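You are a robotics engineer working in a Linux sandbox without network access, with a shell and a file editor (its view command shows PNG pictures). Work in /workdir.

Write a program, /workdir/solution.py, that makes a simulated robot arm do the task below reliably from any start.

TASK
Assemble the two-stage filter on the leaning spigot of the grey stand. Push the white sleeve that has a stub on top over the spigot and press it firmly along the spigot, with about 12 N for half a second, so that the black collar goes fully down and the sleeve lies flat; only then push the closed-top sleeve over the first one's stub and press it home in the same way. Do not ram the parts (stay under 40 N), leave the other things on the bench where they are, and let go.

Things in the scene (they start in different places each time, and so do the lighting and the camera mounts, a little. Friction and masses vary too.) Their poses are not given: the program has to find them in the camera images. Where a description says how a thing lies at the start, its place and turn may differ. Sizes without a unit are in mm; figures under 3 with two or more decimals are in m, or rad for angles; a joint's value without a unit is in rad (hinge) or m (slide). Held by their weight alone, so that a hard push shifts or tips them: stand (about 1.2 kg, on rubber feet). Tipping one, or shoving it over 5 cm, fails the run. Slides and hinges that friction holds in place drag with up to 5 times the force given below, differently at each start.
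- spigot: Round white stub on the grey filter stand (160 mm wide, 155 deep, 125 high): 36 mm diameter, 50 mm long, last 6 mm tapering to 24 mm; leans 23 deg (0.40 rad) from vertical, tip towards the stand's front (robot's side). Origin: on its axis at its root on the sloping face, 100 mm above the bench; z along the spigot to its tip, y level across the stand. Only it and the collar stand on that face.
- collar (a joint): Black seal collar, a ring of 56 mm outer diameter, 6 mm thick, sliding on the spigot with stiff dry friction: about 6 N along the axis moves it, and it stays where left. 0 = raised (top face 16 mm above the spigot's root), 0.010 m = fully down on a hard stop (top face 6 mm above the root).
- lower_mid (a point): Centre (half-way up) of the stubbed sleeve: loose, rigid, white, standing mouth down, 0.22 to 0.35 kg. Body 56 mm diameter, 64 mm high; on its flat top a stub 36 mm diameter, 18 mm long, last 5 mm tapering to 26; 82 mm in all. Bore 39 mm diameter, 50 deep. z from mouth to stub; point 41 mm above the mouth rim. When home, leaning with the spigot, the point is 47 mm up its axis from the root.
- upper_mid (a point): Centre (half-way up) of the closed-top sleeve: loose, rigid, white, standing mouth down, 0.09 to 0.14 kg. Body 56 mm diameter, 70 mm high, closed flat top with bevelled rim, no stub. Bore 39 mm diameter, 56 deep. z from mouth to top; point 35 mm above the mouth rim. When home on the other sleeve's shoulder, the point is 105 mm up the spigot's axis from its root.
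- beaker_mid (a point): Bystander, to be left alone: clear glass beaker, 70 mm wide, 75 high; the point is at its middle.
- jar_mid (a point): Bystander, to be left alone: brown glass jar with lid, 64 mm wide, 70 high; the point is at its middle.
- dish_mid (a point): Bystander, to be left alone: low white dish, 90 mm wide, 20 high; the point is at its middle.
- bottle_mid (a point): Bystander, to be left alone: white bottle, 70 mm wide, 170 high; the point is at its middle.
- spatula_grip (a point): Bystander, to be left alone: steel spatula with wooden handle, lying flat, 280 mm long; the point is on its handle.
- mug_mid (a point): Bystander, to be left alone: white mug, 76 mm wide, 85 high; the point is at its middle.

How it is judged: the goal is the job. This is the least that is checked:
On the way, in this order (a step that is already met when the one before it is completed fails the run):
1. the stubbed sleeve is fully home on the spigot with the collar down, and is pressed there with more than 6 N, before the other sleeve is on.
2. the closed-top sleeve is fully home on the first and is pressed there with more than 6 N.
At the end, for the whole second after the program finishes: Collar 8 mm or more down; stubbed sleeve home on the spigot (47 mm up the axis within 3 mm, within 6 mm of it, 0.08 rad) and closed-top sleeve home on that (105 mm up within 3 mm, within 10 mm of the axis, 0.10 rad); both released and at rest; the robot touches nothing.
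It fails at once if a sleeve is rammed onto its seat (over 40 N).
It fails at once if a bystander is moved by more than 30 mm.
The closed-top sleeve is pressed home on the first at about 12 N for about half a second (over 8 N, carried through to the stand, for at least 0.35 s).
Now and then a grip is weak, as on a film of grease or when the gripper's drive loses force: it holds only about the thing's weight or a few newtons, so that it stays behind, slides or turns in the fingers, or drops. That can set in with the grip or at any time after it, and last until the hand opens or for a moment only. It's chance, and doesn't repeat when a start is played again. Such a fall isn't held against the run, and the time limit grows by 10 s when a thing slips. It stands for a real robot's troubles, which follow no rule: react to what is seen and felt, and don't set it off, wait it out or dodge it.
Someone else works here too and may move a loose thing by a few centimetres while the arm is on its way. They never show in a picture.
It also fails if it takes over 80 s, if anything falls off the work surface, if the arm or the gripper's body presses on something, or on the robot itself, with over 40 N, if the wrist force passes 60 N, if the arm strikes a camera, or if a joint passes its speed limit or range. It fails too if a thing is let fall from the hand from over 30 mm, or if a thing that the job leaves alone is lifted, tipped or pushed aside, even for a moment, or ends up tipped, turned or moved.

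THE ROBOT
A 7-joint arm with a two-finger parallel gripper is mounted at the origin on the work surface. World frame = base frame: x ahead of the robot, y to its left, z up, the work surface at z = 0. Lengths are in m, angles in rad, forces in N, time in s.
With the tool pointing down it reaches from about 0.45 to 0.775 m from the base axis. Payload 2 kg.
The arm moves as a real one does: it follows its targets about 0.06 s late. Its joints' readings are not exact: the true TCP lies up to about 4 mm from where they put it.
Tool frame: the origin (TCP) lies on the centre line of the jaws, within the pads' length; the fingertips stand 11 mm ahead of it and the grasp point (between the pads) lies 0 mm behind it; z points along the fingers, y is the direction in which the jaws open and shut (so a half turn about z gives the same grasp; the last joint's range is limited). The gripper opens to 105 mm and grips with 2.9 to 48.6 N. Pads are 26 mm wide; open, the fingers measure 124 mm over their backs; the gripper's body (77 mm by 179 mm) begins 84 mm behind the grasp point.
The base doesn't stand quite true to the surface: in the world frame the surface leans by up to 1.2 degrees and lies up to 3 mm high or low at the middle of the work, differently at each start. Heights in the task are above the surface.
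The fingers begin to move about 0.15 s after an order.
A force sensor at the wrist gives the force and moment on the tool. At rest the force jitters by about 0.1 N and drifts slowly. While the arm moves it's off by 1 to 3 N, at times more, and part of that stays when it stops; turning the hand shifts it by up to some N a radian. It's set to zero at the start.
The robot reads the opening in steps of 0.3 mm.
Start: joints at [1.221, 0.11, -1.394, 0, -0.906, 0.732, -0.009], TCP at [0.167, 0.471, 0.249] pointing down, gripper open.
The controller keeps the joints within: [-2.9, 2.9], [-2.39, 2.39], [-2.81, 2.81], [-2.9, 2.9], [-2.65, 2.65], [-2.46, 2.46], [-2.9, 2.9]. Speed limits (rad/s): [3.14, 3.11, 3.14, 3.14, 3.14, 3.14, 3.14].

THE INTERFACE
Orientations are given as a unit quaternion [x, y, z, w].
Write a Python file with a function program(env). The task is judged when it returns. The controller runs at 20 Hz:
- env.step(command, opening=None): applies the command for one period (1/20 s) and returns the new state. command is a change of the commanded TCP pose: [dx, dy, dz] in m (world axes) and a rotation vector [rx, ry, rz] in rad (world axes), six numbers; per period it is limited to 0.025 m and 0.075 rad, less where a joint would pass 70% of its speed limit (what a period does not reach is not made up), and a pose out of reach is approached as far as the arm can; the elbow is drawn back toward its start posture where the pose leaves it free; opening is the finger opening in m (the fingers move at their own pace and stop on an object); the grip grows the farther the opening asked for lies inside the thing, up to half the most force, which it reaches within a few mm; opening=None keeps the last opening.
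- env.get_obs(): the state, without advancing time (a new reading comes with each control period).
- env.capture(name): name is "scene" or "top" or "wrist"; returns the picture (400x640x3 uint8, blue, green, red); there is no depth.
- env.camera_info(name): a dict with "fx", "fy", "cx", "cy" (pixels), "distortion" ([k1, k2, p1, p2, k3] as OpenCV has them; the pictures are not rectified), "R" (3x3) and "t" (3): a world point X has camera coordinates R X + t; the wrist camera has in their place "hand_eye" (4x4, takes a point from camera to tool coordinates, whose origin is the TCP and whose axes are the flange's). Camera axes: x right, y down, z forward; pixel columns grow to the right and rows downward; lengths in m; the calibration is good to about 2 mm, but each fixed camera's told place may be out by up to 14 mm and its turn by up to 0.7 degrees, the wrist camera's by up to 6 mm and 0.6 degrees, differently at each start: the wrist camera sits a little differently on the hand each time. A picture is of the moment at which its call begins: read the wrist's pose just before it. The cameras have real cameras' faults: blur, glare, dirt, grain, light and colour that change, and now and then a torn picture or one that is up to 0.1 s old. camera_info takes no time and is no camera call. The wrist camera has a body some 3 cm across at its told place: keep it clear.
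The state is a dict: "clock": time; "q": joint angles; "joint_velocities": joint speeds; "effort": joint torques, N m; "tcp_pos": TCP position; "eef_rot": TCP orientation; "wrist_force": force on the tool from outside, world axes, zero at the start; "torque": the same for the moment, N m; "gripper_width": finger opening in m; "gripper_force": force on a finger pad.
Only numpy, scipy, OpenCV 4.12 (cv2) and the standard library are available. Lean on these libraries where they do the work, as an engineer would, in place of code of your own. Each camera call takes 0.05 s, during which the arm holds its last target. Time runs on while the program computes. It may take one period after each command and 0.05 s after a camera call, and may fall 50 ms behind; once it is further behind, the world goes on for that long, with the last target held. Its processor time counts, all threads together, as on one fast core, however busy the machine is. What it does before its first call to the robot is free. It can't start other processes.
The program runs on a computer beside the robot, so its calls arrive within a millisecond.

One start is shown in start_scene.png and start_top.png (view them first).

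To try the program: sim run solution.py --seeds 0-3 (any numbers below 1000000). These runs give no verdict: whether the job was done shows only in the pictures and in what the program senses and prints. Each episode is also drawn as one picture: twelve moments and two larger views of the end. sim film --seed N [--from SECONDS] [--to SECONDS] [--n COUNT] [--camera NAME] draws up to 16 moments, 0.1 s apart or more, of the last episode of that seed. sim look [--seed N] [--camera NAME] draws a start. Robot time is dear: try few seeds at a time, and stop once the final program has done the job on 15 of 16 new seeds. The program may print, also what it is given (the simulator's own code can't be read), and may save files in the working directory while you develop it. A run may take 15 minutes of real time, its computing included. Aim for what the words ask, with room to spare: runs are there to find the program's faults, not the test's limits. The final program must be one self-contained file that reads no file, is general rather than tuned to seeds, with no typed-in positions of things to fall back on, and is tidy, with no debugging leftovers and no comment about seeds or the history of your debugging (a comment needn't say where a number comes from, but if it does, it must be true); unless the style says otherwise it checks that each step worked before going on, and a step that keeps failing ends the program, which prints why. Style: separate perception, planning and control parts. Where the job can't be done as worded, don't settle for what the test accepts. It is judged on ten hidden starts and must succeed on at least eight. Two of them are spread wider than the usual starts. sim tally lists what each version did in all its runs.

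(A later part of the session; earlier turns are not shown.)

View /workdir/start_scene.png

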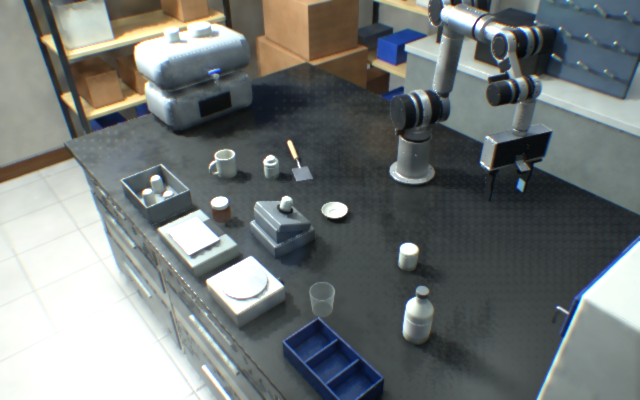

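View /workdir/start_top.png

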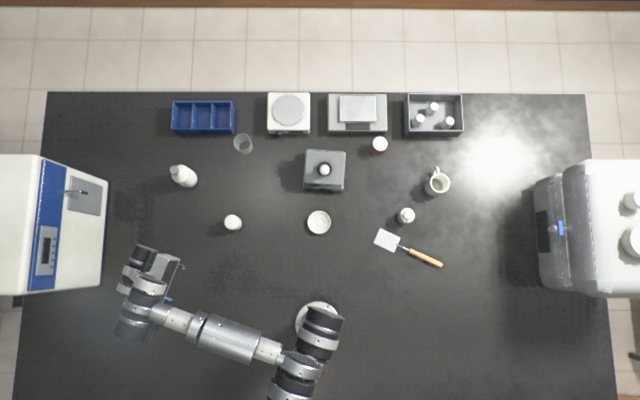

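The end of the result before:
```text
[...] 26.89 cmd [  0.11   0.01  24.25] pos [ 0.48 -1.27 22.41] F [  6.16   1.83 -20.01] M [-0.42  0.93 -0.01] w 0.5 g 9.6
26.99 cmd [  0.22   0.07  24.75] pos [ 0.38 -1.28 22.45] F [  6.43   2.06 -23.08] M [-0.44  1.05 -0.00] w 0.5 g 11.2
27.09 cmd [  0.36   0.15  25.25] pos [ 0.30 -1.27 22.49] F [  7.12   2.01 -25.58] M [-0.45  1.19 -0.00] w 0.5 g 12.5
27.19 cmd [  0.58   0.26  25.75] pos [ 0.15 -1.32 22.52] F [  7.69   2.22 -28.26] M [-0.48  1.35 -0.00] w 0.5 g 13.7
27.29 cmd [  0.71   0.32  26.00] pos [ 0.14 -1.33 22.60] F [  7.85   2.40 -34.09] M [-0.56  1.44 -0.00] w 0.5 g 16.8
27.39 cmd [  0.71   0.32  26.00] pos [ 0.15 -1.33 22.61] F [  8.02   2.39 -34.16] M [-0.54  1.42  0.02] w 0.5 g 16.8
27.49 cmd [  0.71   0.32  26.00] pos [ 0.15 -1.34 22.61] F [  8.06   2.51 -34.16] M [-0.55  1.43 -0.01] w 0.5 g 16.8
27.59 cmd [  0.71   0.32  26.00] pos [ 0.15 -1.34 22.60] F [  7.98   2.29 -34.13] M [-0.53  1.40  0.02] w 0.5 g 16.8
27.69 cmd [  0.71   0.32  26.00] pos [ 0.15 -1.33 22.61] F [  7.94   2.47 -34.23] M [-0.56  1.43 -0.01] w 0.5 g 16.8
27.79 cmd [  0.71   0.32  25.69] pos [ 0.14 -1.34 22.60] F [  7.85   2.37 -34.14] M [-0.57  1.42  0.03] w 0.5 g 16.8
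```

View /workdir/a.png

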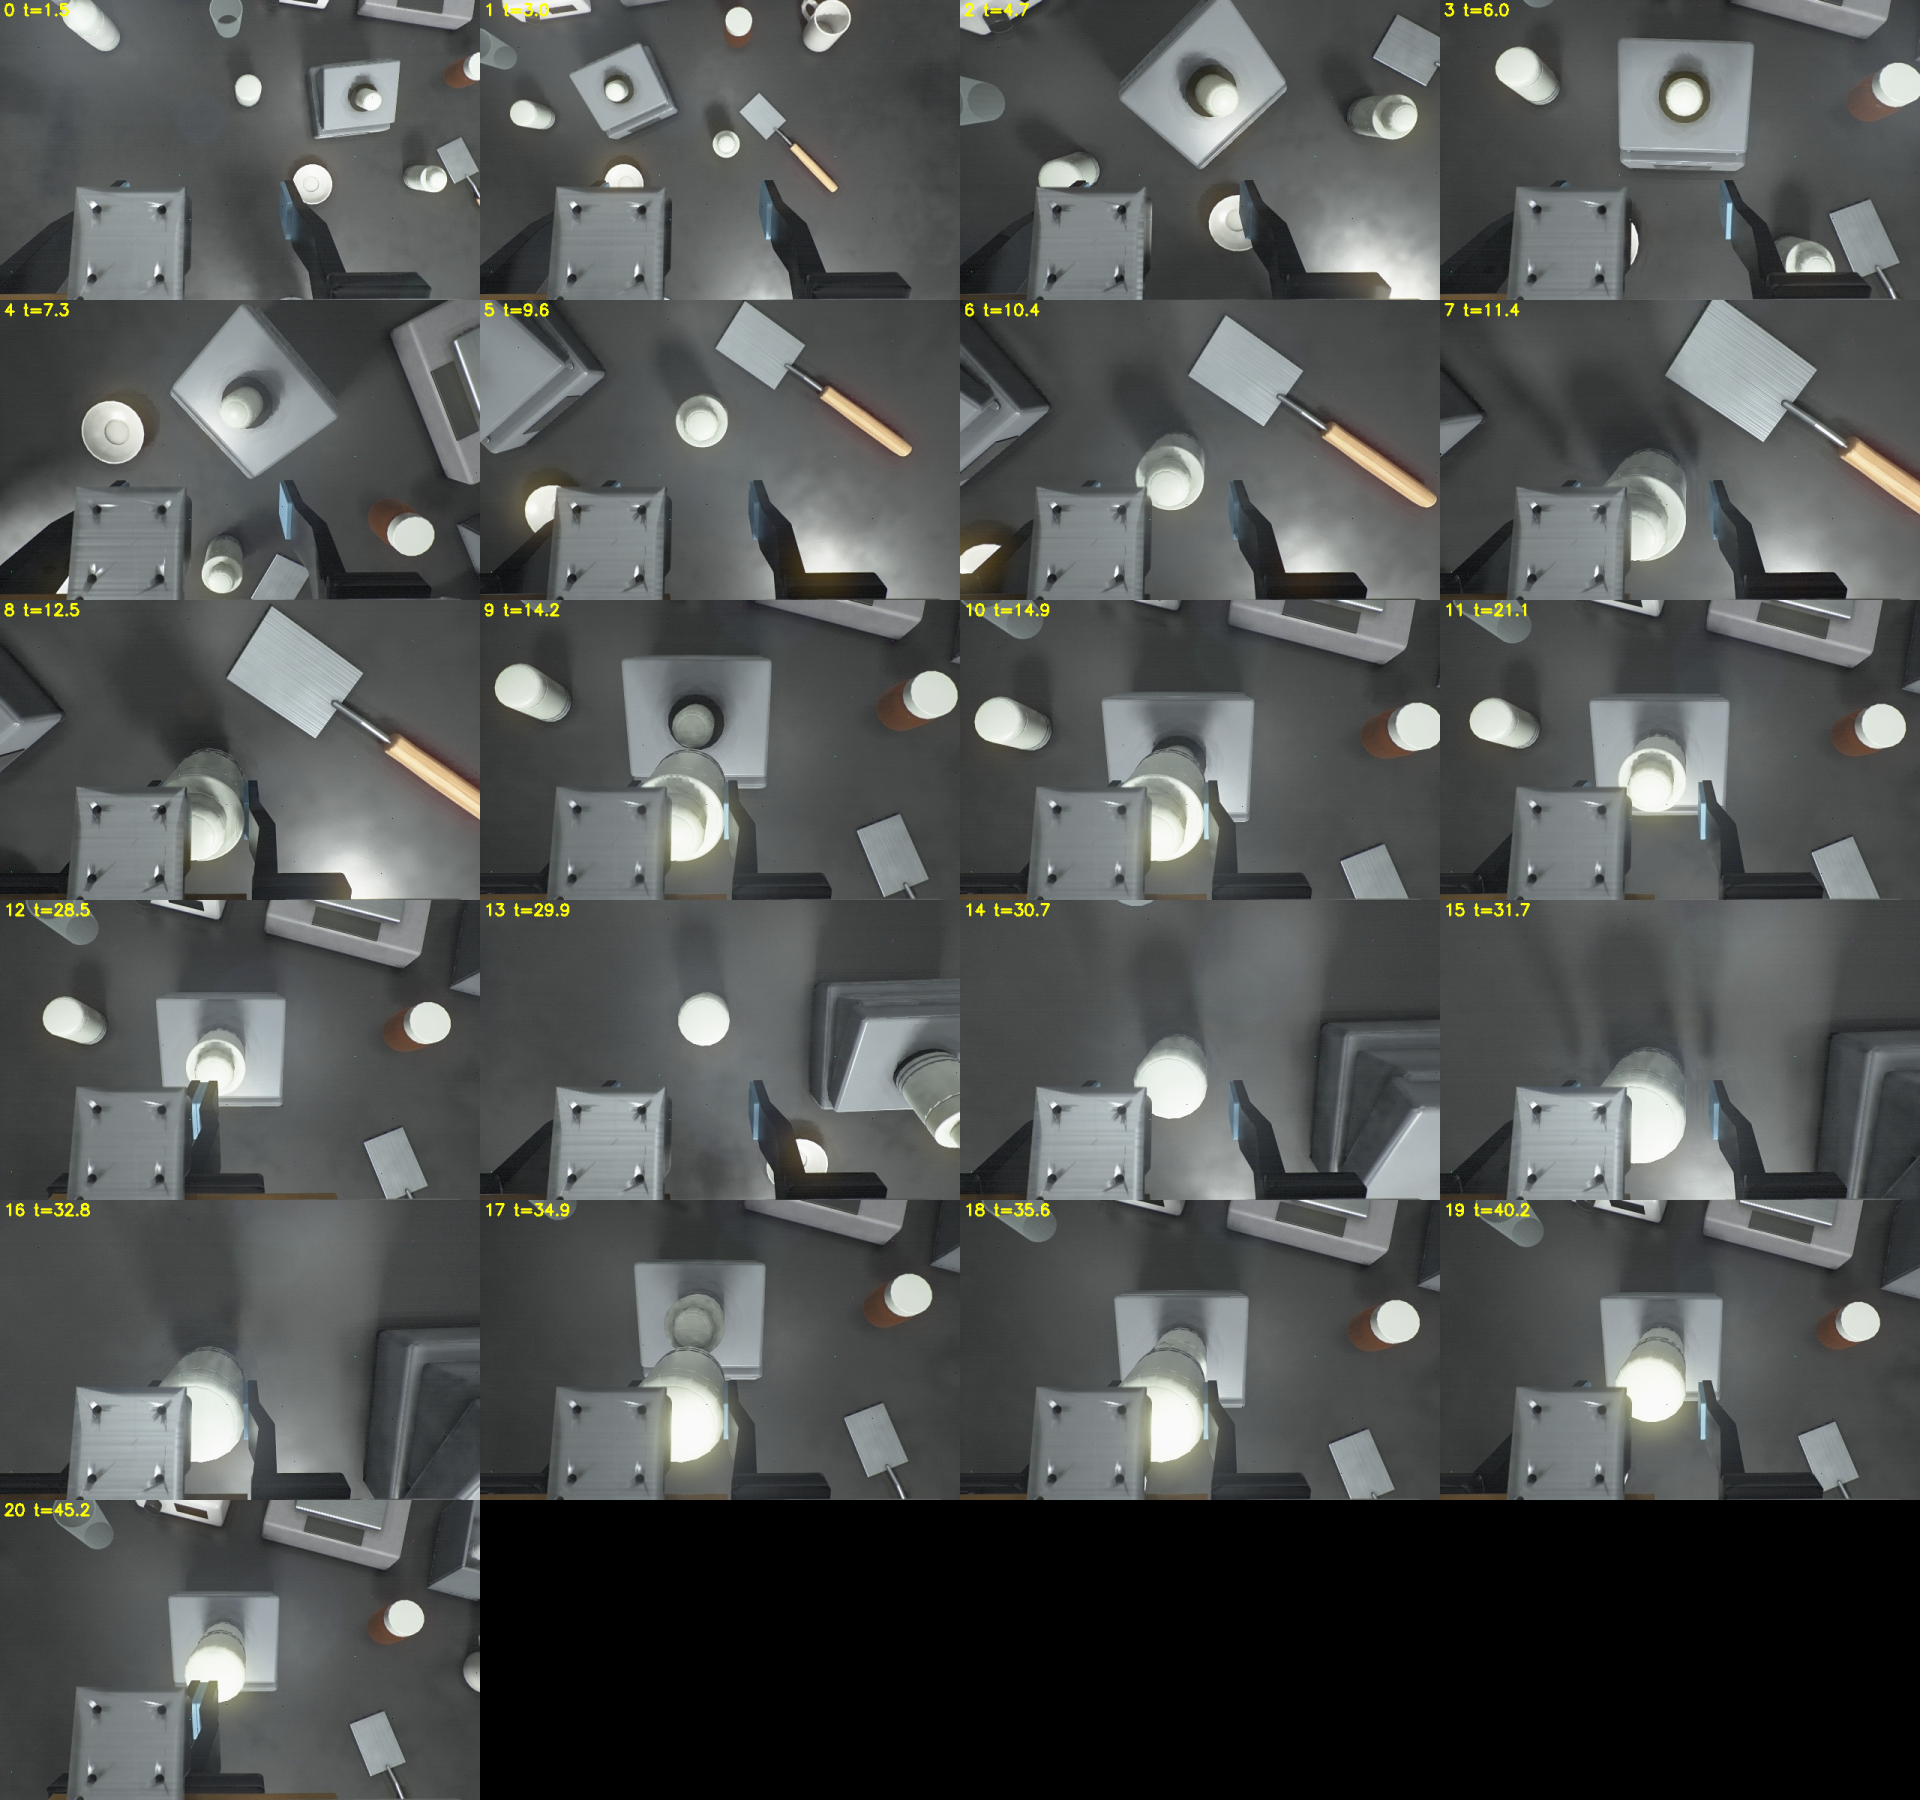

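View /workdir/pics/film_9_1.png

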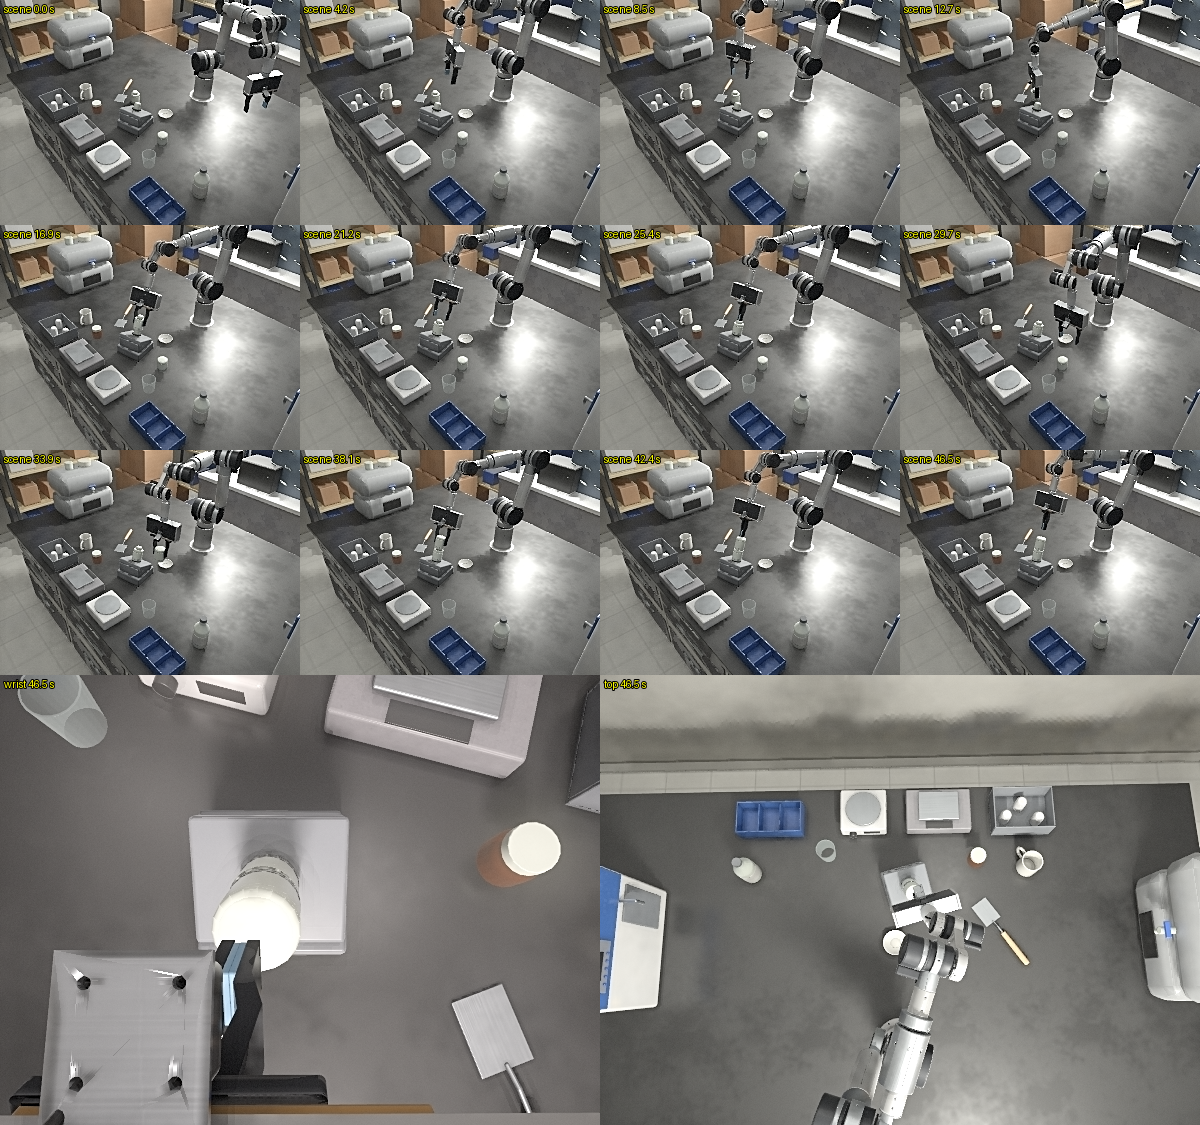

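```bash
cd /workdir; python3 dev/tr.py - 43.6 44.7 1 | cut -c1-110; python3 dev/tr.py - 26.65 27.45 1| cut -c1-110;python3 dev/tr.py - 38.6 39.3 1| cut -c1-140; python3 dev/tr.py - 11.3 14.2 2
cat > dev/t3.py <<'E'
from t1 import *
D=pickle.load(open(sorted(glob.glob('data/r_*'))[-1],'rb'));S=D['shots']
I=[cv2.resize(S[i][3][130:370,180:420],None,fx=2.6,fy=2.6,interpolation=cv2.INTER_CUBIC) for i in (7,8,9,15,16,17)]
cv2.imwrite('a.png',np.vstack([np.hstack(I[:3]),np.hstack(I[3:])]))
E
python3 dev/t3.py
```

View /workdir/a.png

```text
43.64 cmd [ 0.00  0.00  0.00] pos [ 0.00  0.00  0.00] F [ 3.71  0.35 -1.11] M [-0.04  0.32 -0.01] w 0.5 g 0.2
43.69 cmd [ 0.00  0.00  0.25] pos [-0.08 -0.02  0.08] F [ 4.14  0.40 -5.45] M [-0.09  0.39 -0.01] w 0.5 g 2.4
43.74 cmd [ 0.00  0.00  0.50] pos [-0.17 -0.02  0.09] F [ 4.40  0.70 -6.75] M [-0.11  0.47 -0.02] w 0.5 g 3.0
43.79 cmd [ 0.00  0.00  0.75] pos [-0.24 -0.03  0.11] F [ 4.33  0.62 -8.64] M [-0.14  0.53 -0.00] w 0.5 g 4.1
43.84 cmd [ 0.00  0.00  1.00] pos [-0.32 -0.06  0.13] F [  4.74   0.96 -10.82] M [-0.15  0.60 -0.01] w 0.5 g 5
43.89 cmd [ 0.00  0.00  1.25] pos [-0.40 -0.07  0.14] F [  4.82   0.62 -12.93] M [-0.18  0.67 -0.00] w 0.5 g 6
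43.94 cmd [ 0.00  0.00  1.25] pos [-0.46 -0.09  0.16] F [  5.05   0.86 -14.41] M [-0.20  0.71 -0.02] w 0.5 g 6
43.99 cmd [ 0.00  0.00  1.25] pos [-0.46 -0.09  0.16] F [  5.09   0.92 -14.34] M [-0.20  0.73 -0.00] w 0.5 g 6
44.04 cmd [ 0.00  0.00  1.25] pos [-0.46 -0.09  0.16] F [  5.21   1.05 -14.27] M [-0.21  0.72 -0.00] w 0.5 g 6
44.09 cmd [ 0.00  0.00  1.25] pos [-0.46 -0.09  0.16] F [  5.09   0.90 -14.32] M [-0.18  0.71 -0.01] w 0.5 g 6
44.14 cmd [ 0.00  0.00  1.25] pos [-0.47 -0.09  0.16] F [  5.11   0.79 -14.12] M [-0.20  0.73  0.01] w 0.5 g 6
44.19 cmd [ 0.00  0.00  1.25] pos [-0.47 -0.09  0.16] F [  5.15   0.80 -14.40] M [-0.19  0.69 -0.01] w 0.5 g 6
44.24 cmd [ 0.00  0.00  1.25] pos [-0.46 -0.09  0.17] F [  5.03   0.85 -14.31] M [-0.19  0.72 -0.01] w 0.5 g 6
44.29 cmd [ 0.00  0.00  1.25] pos [-0.47 -0.09  0.16] F [  5.29   0.83 -14.20] M [-0.20  0.73 -0.00] w 0.5 g 6
44.34 cmd [ 0.00  0.00  1.25] pos [-0.46 -0.09  0.16] F [  4.97   0.80 -14.18] M [-0.19  0.72 -0.01] w 0.5 g 6
44.39 cmd [ 0.00  0.00  1.25] pos [-0.46 -0.09  0.16] F [  5.07   0.68 -14.18] M [-0.19  0.72 -0.03] w 0.5 g 6
44.44 cmd [ 0.00  0.00  0.94] pos [-0.46 -0.09  0.16] F [  5.02   0.70 -14.17] M [-0.19  0.73  0.01] w 0.5 g 6
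44.49 cmd [-0.00 -0.00 -0.40] pos [-0.46 -0.10  0.16] F [  5.05   0.81 -14.08] M [-0.21  0.72 -0.02] w 0.5 g 6
44.54 cmd [-0.00 -0.00 -3.53] pos [-0.46 -0.09  0.16] F [  5.14   0.93 -14.31] M [-0.18  0.72 -0.01] w 0.5 g 6
44.59 cmd [-0.01 -0.00 -8.74] pos [-0.44 -0.00 -0.03] F [ 3.53 -0.32 -1.49] M [ 0.03  0.40 -0.01] w 0.5 g 0.5
44.64 cmd [ -0.02  -0.00 -15.72] pos [ 0.97  1.43 -1.98] F [ 3.35  0.60  0.97] M [-0.01  0.30 -0.01] w 0.5 g 0
44.69 cmd [ -0.02  -0.01 -23.75] pos [ 2.68  3.02 -7.58] F [ 5.53  0.84  1.36] M [-0.05  0.37 -0.02] w 0.5 g 0
26.69 cmd [ 0.00  0.00  0.00] pos [ 0.00  0.00  0.00] F [  5.17   1.39 -10.37] M [-0.30  0.64 -0.01] w 0.5 g 4
26.74 cmd [ 0.00  0.00  0.25] pos [-0.01  0.00  0.21] F [  5.27   1.34 -13.26] M [-0.33  0.72 -0.00] w 0.5 g 6
26.79 cmd [ 0.00  0.00  0.50] pos [-0.08 -0.02  0.26] F [  5.47   1.71 -16.47] M [-0.37  0.79 -0.01] w 0.5 g 7
26.84 cmd [ 0.01  0.01  0.75] pos [-0.12 -0.02  0.29] F [  5.92   1.76 -18.03] M [-0.39  0.87 -0.02] w 0.5 g 8
26.89 cmd [ 0.04  0.03  1.00] pos [-0.17 -0.04  0.31] F [  6.21   1.80 -20.00] M [-0.42  0.93 -0.01] w 0.5 g 9
26.94 cmd [ 0.08  0.06  1.25] pos [-0.22 -0.05  0.33] F [  6.44   1.96 -21.66] M [-0.42  1.01 -0.00] w 0.5 g 1
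26.99 cmd [ 0.14  0.09  1.50] pos [-0.26 -0.04  0.35] F [  6.49   2.03 -23.07] M [-0.44  1.05 -0.01] w 0.5 g 1
27.04 cmd [ 0.20  0.13  1.75] pos [-0.31 -0.05  0.36] F [  6.86   1.93 -24.46] M [-0.43  1.13 -0.01] w 0.5 g 1
27.09 cmd [ 0.28  0.17  2.00] pos [-0.35 -0.04  0.39] F [  7.19   1.96 -25.56] M [-0.45  1.19 -0.00] w 0.5 g 1
27.14 cmd [ 0.38  0.22  2.25] pos [-0.46 -0.09  0.40] F [  7.71   2.10 -26.96] M [-0.50  1.32  0.01] w 0.5 g 1
27.19 cmd [ 0.51  0.28  2.50] pos [-0.50 -0.08  0.42] F [  7.77   2.17 -28.24] M [-0.48  1.35 -0.00] w 0.5 g 1
27.24 cmd [ 0.64  0.34  2.75] pos [-0.46 -0.08  0.49] F [  7.89   2.32 -33.11] M [-0.54  1.37 -0.00] w 0.5 g 1
27.29 cmd [ 0.64  0.34  2.75] pos [-0.50 -0.10  0.50] F [  7.93   2.35 -34.08] M [-0.56  1.44 -0.00] w 0.5 g 1
27.34 cmd [ 0.64  0.34  2.75] pos [-0.49 -0.10  0.50] F [  7.92   2.40 -34.21] M [-0.56  1.42 -0.00] w 0.5 g 1
27.39 cmd [ 0.64  0.34  2.75] pos [-0.49 -0.10  0.51] F [  8.10   2.33 -34.15] M [-0.54  1.42  0.01] w 0.5 g 1
27.44 cmd [ 0.64  0.34  2.75] pos [-0.49 -0.11  0.51] F [  8.02   2.45 -34.22] M [-0.55  1.42  0.00] w 0.5 g 1
38.64 cmd [ 0.00  0.00  0.00] pos [ 0.00  0.00  0.00] F [ 5.63  0.10 -0.31] M [ 0.07  0.78 -0.02] w 54.4 g 24.3
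38.69 cmd [ 0.00  0.00  0.50] pos [ 0.00 -0.01  0.50] F [ 5.53  0.04 -0.34] M [ 0.08  0.77  0.01] w 54.4 g 24.3
38.74 cmd [ 0.00  0.00  1.00] pos [ 0.02 -0.01  1.01] F [ 5.72 -0.07 -0.70] M [ 0.09  0.80 -0.02] w 54.4 g 24.3
38.79 cmd [ 0.00  0.00  1.50] pos [ 0.02 -0.02  1.50] F [ 5.56 -0.08 -0.78] M [ 0.05  0.80 -0.01] w 54.4 g 24.3
38.84 cmd [ 0.00  0.00  2.00] pos [ 0.02 -0.03  2.00] F [ 5.81 -0.12 -0.57] M [ 0.06  0.79 -0.01] w 54.4 g 24.3
38.89 cmd [ 0.00  0.00  2.50] pos [ 0.10 -0.01  2.49] F [ 6.75 -0.35 -2.01] M [ 0.11  1.04 -0.02] w 54.4 g 24.3
38.94 cmd [ 0.04 -0.01  3.00] pos [ 0.32  0.10  2.80] F [  7.25  -0.20 -10.00] M [ 0.02  1.20 -0.03] w 54.4 g 24.3
38.99 cmd [ 0.04 -0.01  3.00] pos [ 0.25  0.05  2.83] F [  7.61   0.28 -13.55] M [-0.25  1.35 -0.02] w 54.4 g 24.3
39.04 cmd [ 0.04 -0.01  3.00] pos [ 0.24  0.05  2.84] F [  7.48   0.46 -13.41] M [-0.23  1.34 -0.01] w 54.4 g 24.3
39.09 cmd [ 0.04 -0.01  3.00] pos [ 0.24  0.05  2.84] F [  7.65   0.46 -13.43] M [-0.24  1.34 -0.01] w 54.4 g 24.3
39.14 cmd [ 0.04 -0.01  3.00] pos [-1.07 -0.76  2.94] F [ 3.71 -0.02 -1.14] M [ 0.04  0.26  0.02] w 58.2 g 0.0
39.19 cmd [ 0.04 -0.01  3.00] pos [-1.57 -0.98  3.03] F [ 3.34  0.49 -0.97] M [-0.02  0.29 -0.01] w 65.3 g 0.0
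39.24 cmd [ 0.04 -0.01  3.00] pos [-1.54 -0.89  3.12] F [ 3.69  0.53 -0.91] M [-0.01  0.32  0.00] w 71.6 g 0.0
39.29 cmd [ 0.04 -0.01  3.00] pos [-1.53 -0.84  3.16] F [ 3.82  0.47 -0.73] M [-0.01  0.32 -0.02] w 73.8 g 0.0
11.34 cmd [ 0.00  0.00  0.00] pos [ 0.00  0.00  0.00] F [ 4.56 -1.12 -0.01] M [ 0.02  0.03 -0.04] w 90.0 g 0.0
11.49 cmd [ 0.00  0.00  0.00] pos [ 0.00  0.01  0.00] F [ 4.51 -1.07 -0.00] M [ 0.00  0.01 -0.03] w 90.0 g 0.0
11.59 cmd [ 0.00  0.00  0.00] pos [-0.00  0.00 -0.00] F [ 4.51 -1.22 -0.06] M [-0.00  0.05 -0.04] w 90.0 g 0.0
11.69 cmd [ 0.00  0.00  0.00] pos [ 0.01 -0.00  0.00] F [ 4.55 -1.08 -0.06] M [ 0.00  0.04 -0.04] w 79.1 g 0.0
11.79 cmd [ 0.00  0.00  0.00] pos [ 0.00  0.00  0.00] F [ 4.47 -1.13 -0.02] M [ 0.01  0.03 -0.07] w 62.7 g 0.0
11.89 cmd [ 0.00  0.00  0.00] pos [-0.00 -0.01 -0.00] F [ 4.39 -1.04 -0.39] M [ 0.04  0.05 -0.04] w 55.2 g 24.7
11.99 cmd [ 0.00 -0.00 -1.32] pos [-0.00 -0.02 -0.02] F [ 4.10 -1.48  1.38] M [ 0.07  0.01 -0.02] w 55.2 g 24.7
12.09 cmd [ 0.01 -0.00 -7.74] pos [-0.61 -0.10 -1.94] F [ 3.52 -0.95  4.29] M [ 0.01 -0.02 -0.04] w 55.2 g 24.7
12.19 cmd [  0.02  -0.00 -16.18] pos [  0.53   0.07 -10.30] F [ 5.80 -0.60  2.38] M [ 0.00  0.11 -0.05] w 55.2 g 24.7
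12.29 cmd [  0.02  -0.00 -19.76] pos [ -1.75  -0.29 -19.63] F [ 4.16 -0.96  1.50] M [ 0.01  0.02 -0.04] w 55.2 g 24.7
12.39 cmd [  0.02  -0.00 -20.00] pos [ -2.26  -0.37 -22.12] F [ 4.04 -1.10  2.63] M [ 0.00  0.02 -0.04] w 55.2 g 24.7
12.49 cmd [  0.02  -0.00 -20.00] pos [ -1.61  -0.27 -22.07] F [ 4.69 -0.96  2.38] M [-0.00  0.07 -0.04] w 55.2 g 24.7
12.64 cmd [  0.02  -0.00 -20.54] pos [ -1.36  -0.23 -22.04] F [ 4.59 -1.01  2.48] M [ 0.02  0.05 -0.04] w 55.2 g 24.7
12.74 cmd [  0.03  -0.00 -28.50] pos [  0.61   0.08 -22.83] F [ 4.77 -1.60  3.62] M [ 0.00  0.04 -0.05] w 55.2 g 24.7
12.84 cmd [  0.05  -0.00 -50.20] pos [  2.89   0.44 -34.95] F [ 4.81 -0.42  4.61] M [ 0.01  0.08 -0.04] w 55.2 g 24.7
12.94 cmd [  0.08  -0.00 -79.32] pos [  1.49   0.21 -62.60] F [ 3.80  0.16  2.43] M [ 0.01  0.04 -0.04] w 55.2 g 24.7
13.04 cmd [   0.11   -0.00 -108.97] pos [ -0.21  -0.06 -94.43] F [ 5.07 -0.99  1.47] M [ 0.00  0.03 -0.06] w 55.2 g 24.7
13.14 cmd [   0.21    2.75 -135.54] pos [  -0.71   -0.01 -124.10] F [ 5.13  0.21  1.04] M [ 0.04  0.06 -0.03] w 55.2 g 24.7
13.24 cmd [   0.59   16.65 -149.60] pos [  -2.29    3.82 -146.64] F [ 2.67 -2.44  1.11] M [ 0.28 -0.05 -0.02] w 55.2 g 24.7
13.34 cmd [   1.26   41.70 -151.15] pos [  -3.52   22.67 -157.80] F [ 1.93 -2.44  1.73] M [ 0.16 -0.04 -0.03] w 55.2 g 24.7
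13.44 cmd [   2.00   69.50 -149.61] pos [   0.53   51.15 -156.49] F [ 5.68 -3.06  3.46] M [ 0.03  0.26 -0.04] w 55.2 g 24.7
13.54 cmd [   2.74   97.30 -148.08] pos [   2.65   79.78 -153.88] F [ 4.92 -1.82  2.99] M [ 0.08  0.29 -0.03] w 55.2 g 24.7
13.64 cmd [   3.48  125.10 -146.54] pos [   3.22  107.79 -152.34] F [ 3.47 -1.44  4.08] M [ 0.15  0.32 -0.05] w 55.2 g 24.7
13.74 cmd [   4.21  152.39 -145.03] pos [   3.94  135.69 -150.72] F [ 2.50 -1.94  2.62] M [ 0.19  0.38 -0.01] w 55.2 g 24.7
13.84 cmd [   4.75  172.73 -143.90] pos [   5.25  161.18 -149.03] F [ 3.00 -0.71  4.71] M [ 0.15  0.43 -0.06] w 55.2 g 24.7
13.94 cmd [   4.95  180.19 -143.49] pos [   6.64  176.21 -147.67] F [ 3.99 -0.48  3.88] M [ 0.16  0.48 -0.08] w 55.2 g 24.7
14.04 cmd [   4.97  180.70 -143.46] pos [   5.36  179.63 -147.27] F [ 2.99 -2.20  3.47] M [ 0.31  0.44 -0.02] w 55.2 g 24.7
14.14 cmd [   4.97  180.70 -143.46] pos [   4.16  180.05 -147.40] F [ 3.27 -2.00  3.37] M [ 0.33  0.42 -0.01] w 55.2 g 24.7
```

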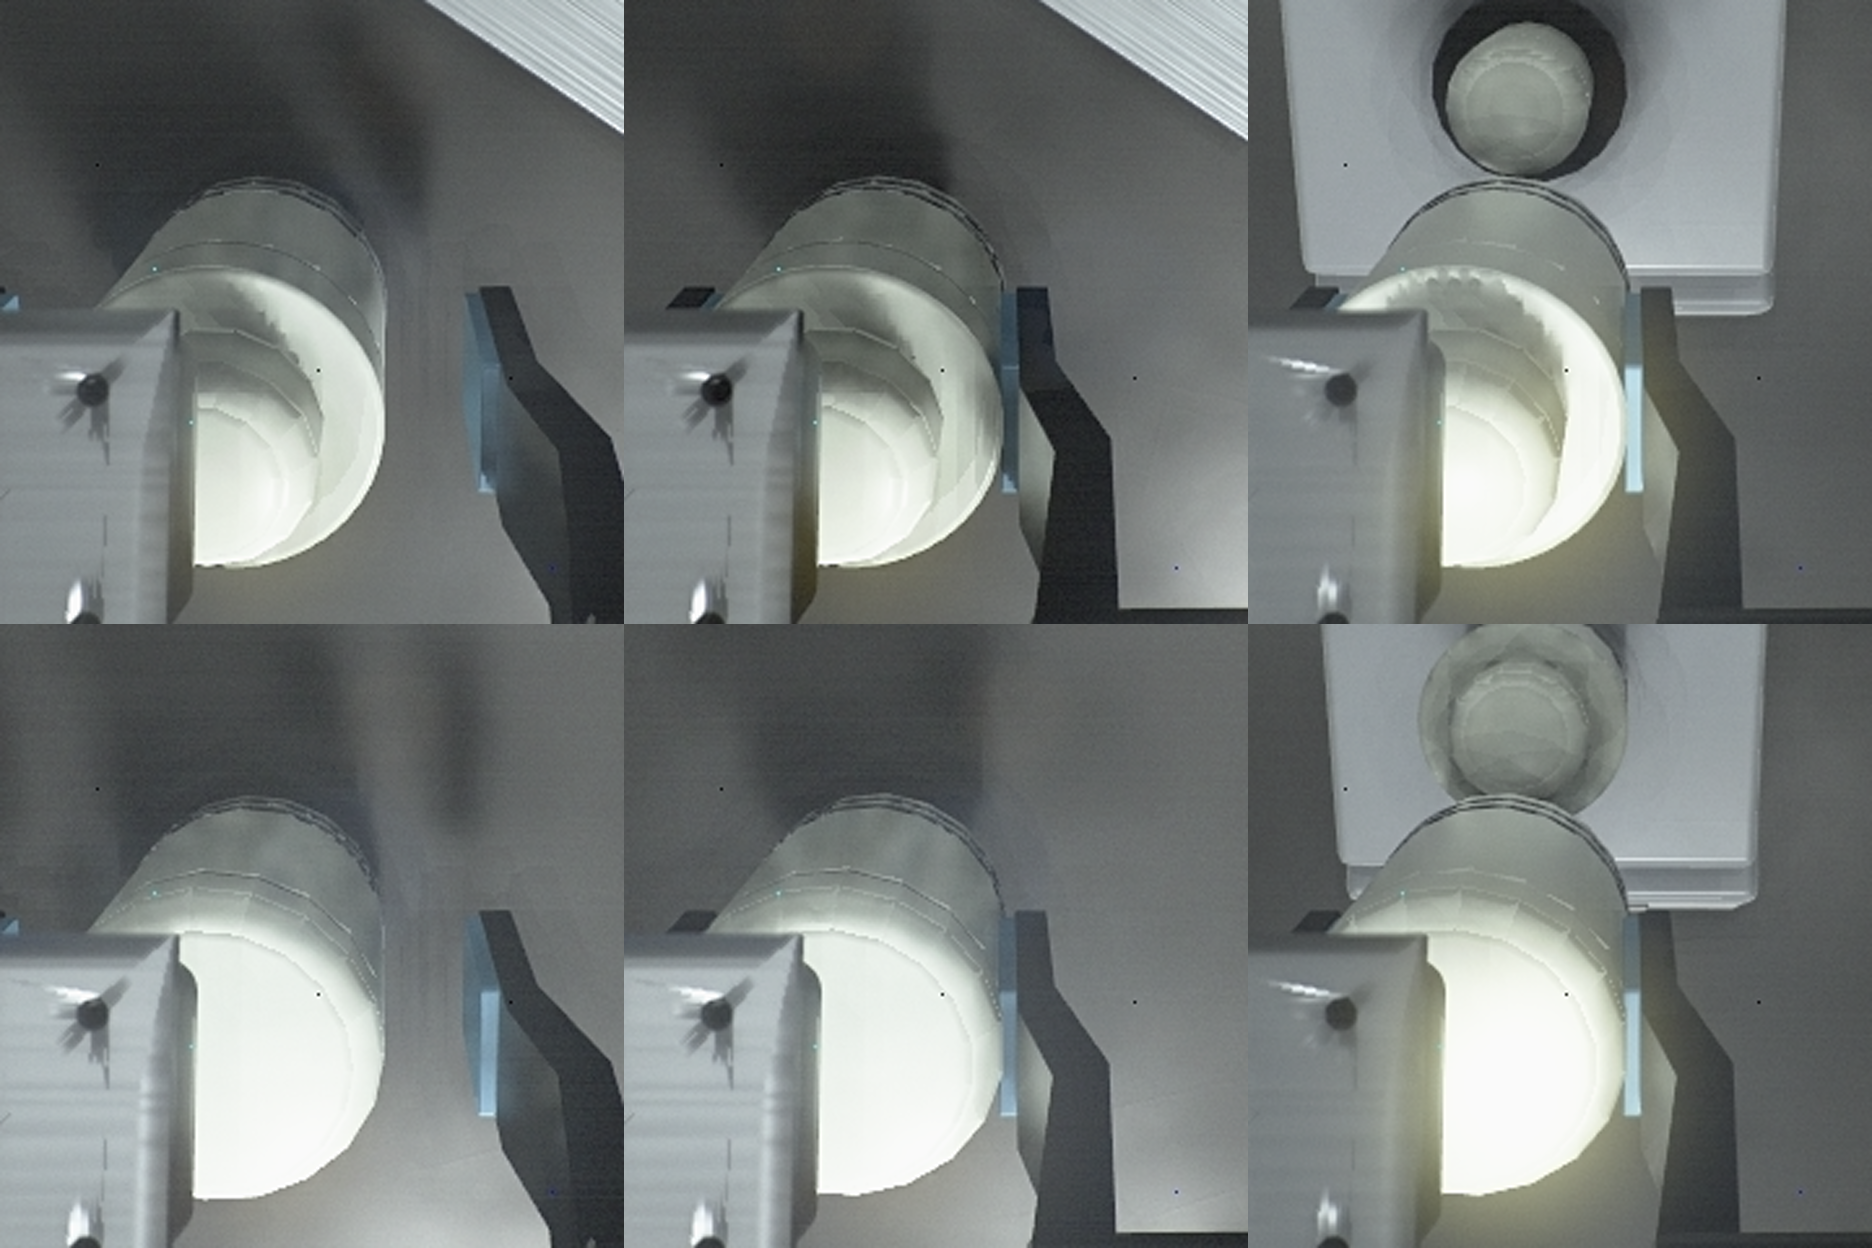

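```bash
cd /workdir; cat > dev/fk.py <<'E'
import numpy as np,pickle,glob,cv2
from scipy.spatial.transform import Rotation as R
from scipy.optimize import least_squares
np.set_printoptions(precision=4,suppress=True,linewidth=170)
D=pickle.load(open(sorted(glob.glob('data/r_*'))[0],'rb'));O=[s[2] for s in D['steps']][::6]
Q=np.array([o['q'] for o in O]);P=np.array([o['tcp_pos'] for o in O]);M=R.from_quat([o['eef_rot'] for o in O])
print(Q.min(0),Q.max(0))
import itertools
for s4,s7 in itertools.product((1,-1),(1,-1)):
    ax=np.array([[0,0,1],[0,1,0],[0,-1,0],[0,0,s4],[0,-1,0],[0,1,0],[0,0,s7]],float)
    Rs=[R.identity(len(Q))]
    for j in range(7): Rs.append(Rs[-1]*R.from_rotvec(Q[:,j:j+1]*ax[j]))
    e=(Rs[-1].inv()*M).as_rotvec();print(s4,s7,e.mean(0),e.std(0))
    if e.std(0).max()<.01:
        idx=[(0,2),(1,0),(1,1),(2,0),(2,2),(3,0),(3,2),(4,0),(4,1),(5,0),(5,2),(6,0),(6,2),(7,0),(7,1)]
        A=np.stack([Rs[j].as_matrix()[:,:,k].ravel() for j,k in idx],1)
        x=np.linalg.lstsq(A,P.ravel(),rcond=None)[0];print(list(zip(idx,x.round(4))),np.abs(A@x-P.ravel()).max())
E
python3 dev/fk.py
```

```text
[-0.6486 -0.4672 -2.0717 -0.1304 -1.1065  0.2789 -1.3742] [ 1.2211  0.424  -1.3114  0.3019 -0.7008  0.8123  0.591 ]
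1 1 [-0.  0. -0.] [0. 0. 0.]
[((0, 2), np.float64(0.2706)), ((1, 0), np.float64(-0.0)), ((1, 1), np.float64(0.012)), ((2, 0), np.float64(0.0)), ((2, 2), np.float64(0.3553)), ((3, 0), np.float64(-0.0)), ((3, 2), np.float64(0.3861)), ((4, 0), np.float64(0.0)), ((4, 1), np.float64(-0.0075)), ((5, 0), np.float64(-0.0)), ((5, 2), np.float64(0.1134)), ((6, 0), np.float64(0.0)), ((6, 2), np.float64(0.3157)), ((7, 0), np.float64(0.0)), ((7, 1), np.float64(-0.0))] 8.326672684688674e-16
1 -1 [ 0.      0.     -0.8212] [0.     0.     0.7133]
-1 1 [-0.2009 -0.1509  0.1067] [0.1667 0.1037 0.0881]
-1 -1 [-0.2617  0.     -0.704 ] [0.209  0.     0.6574]
```

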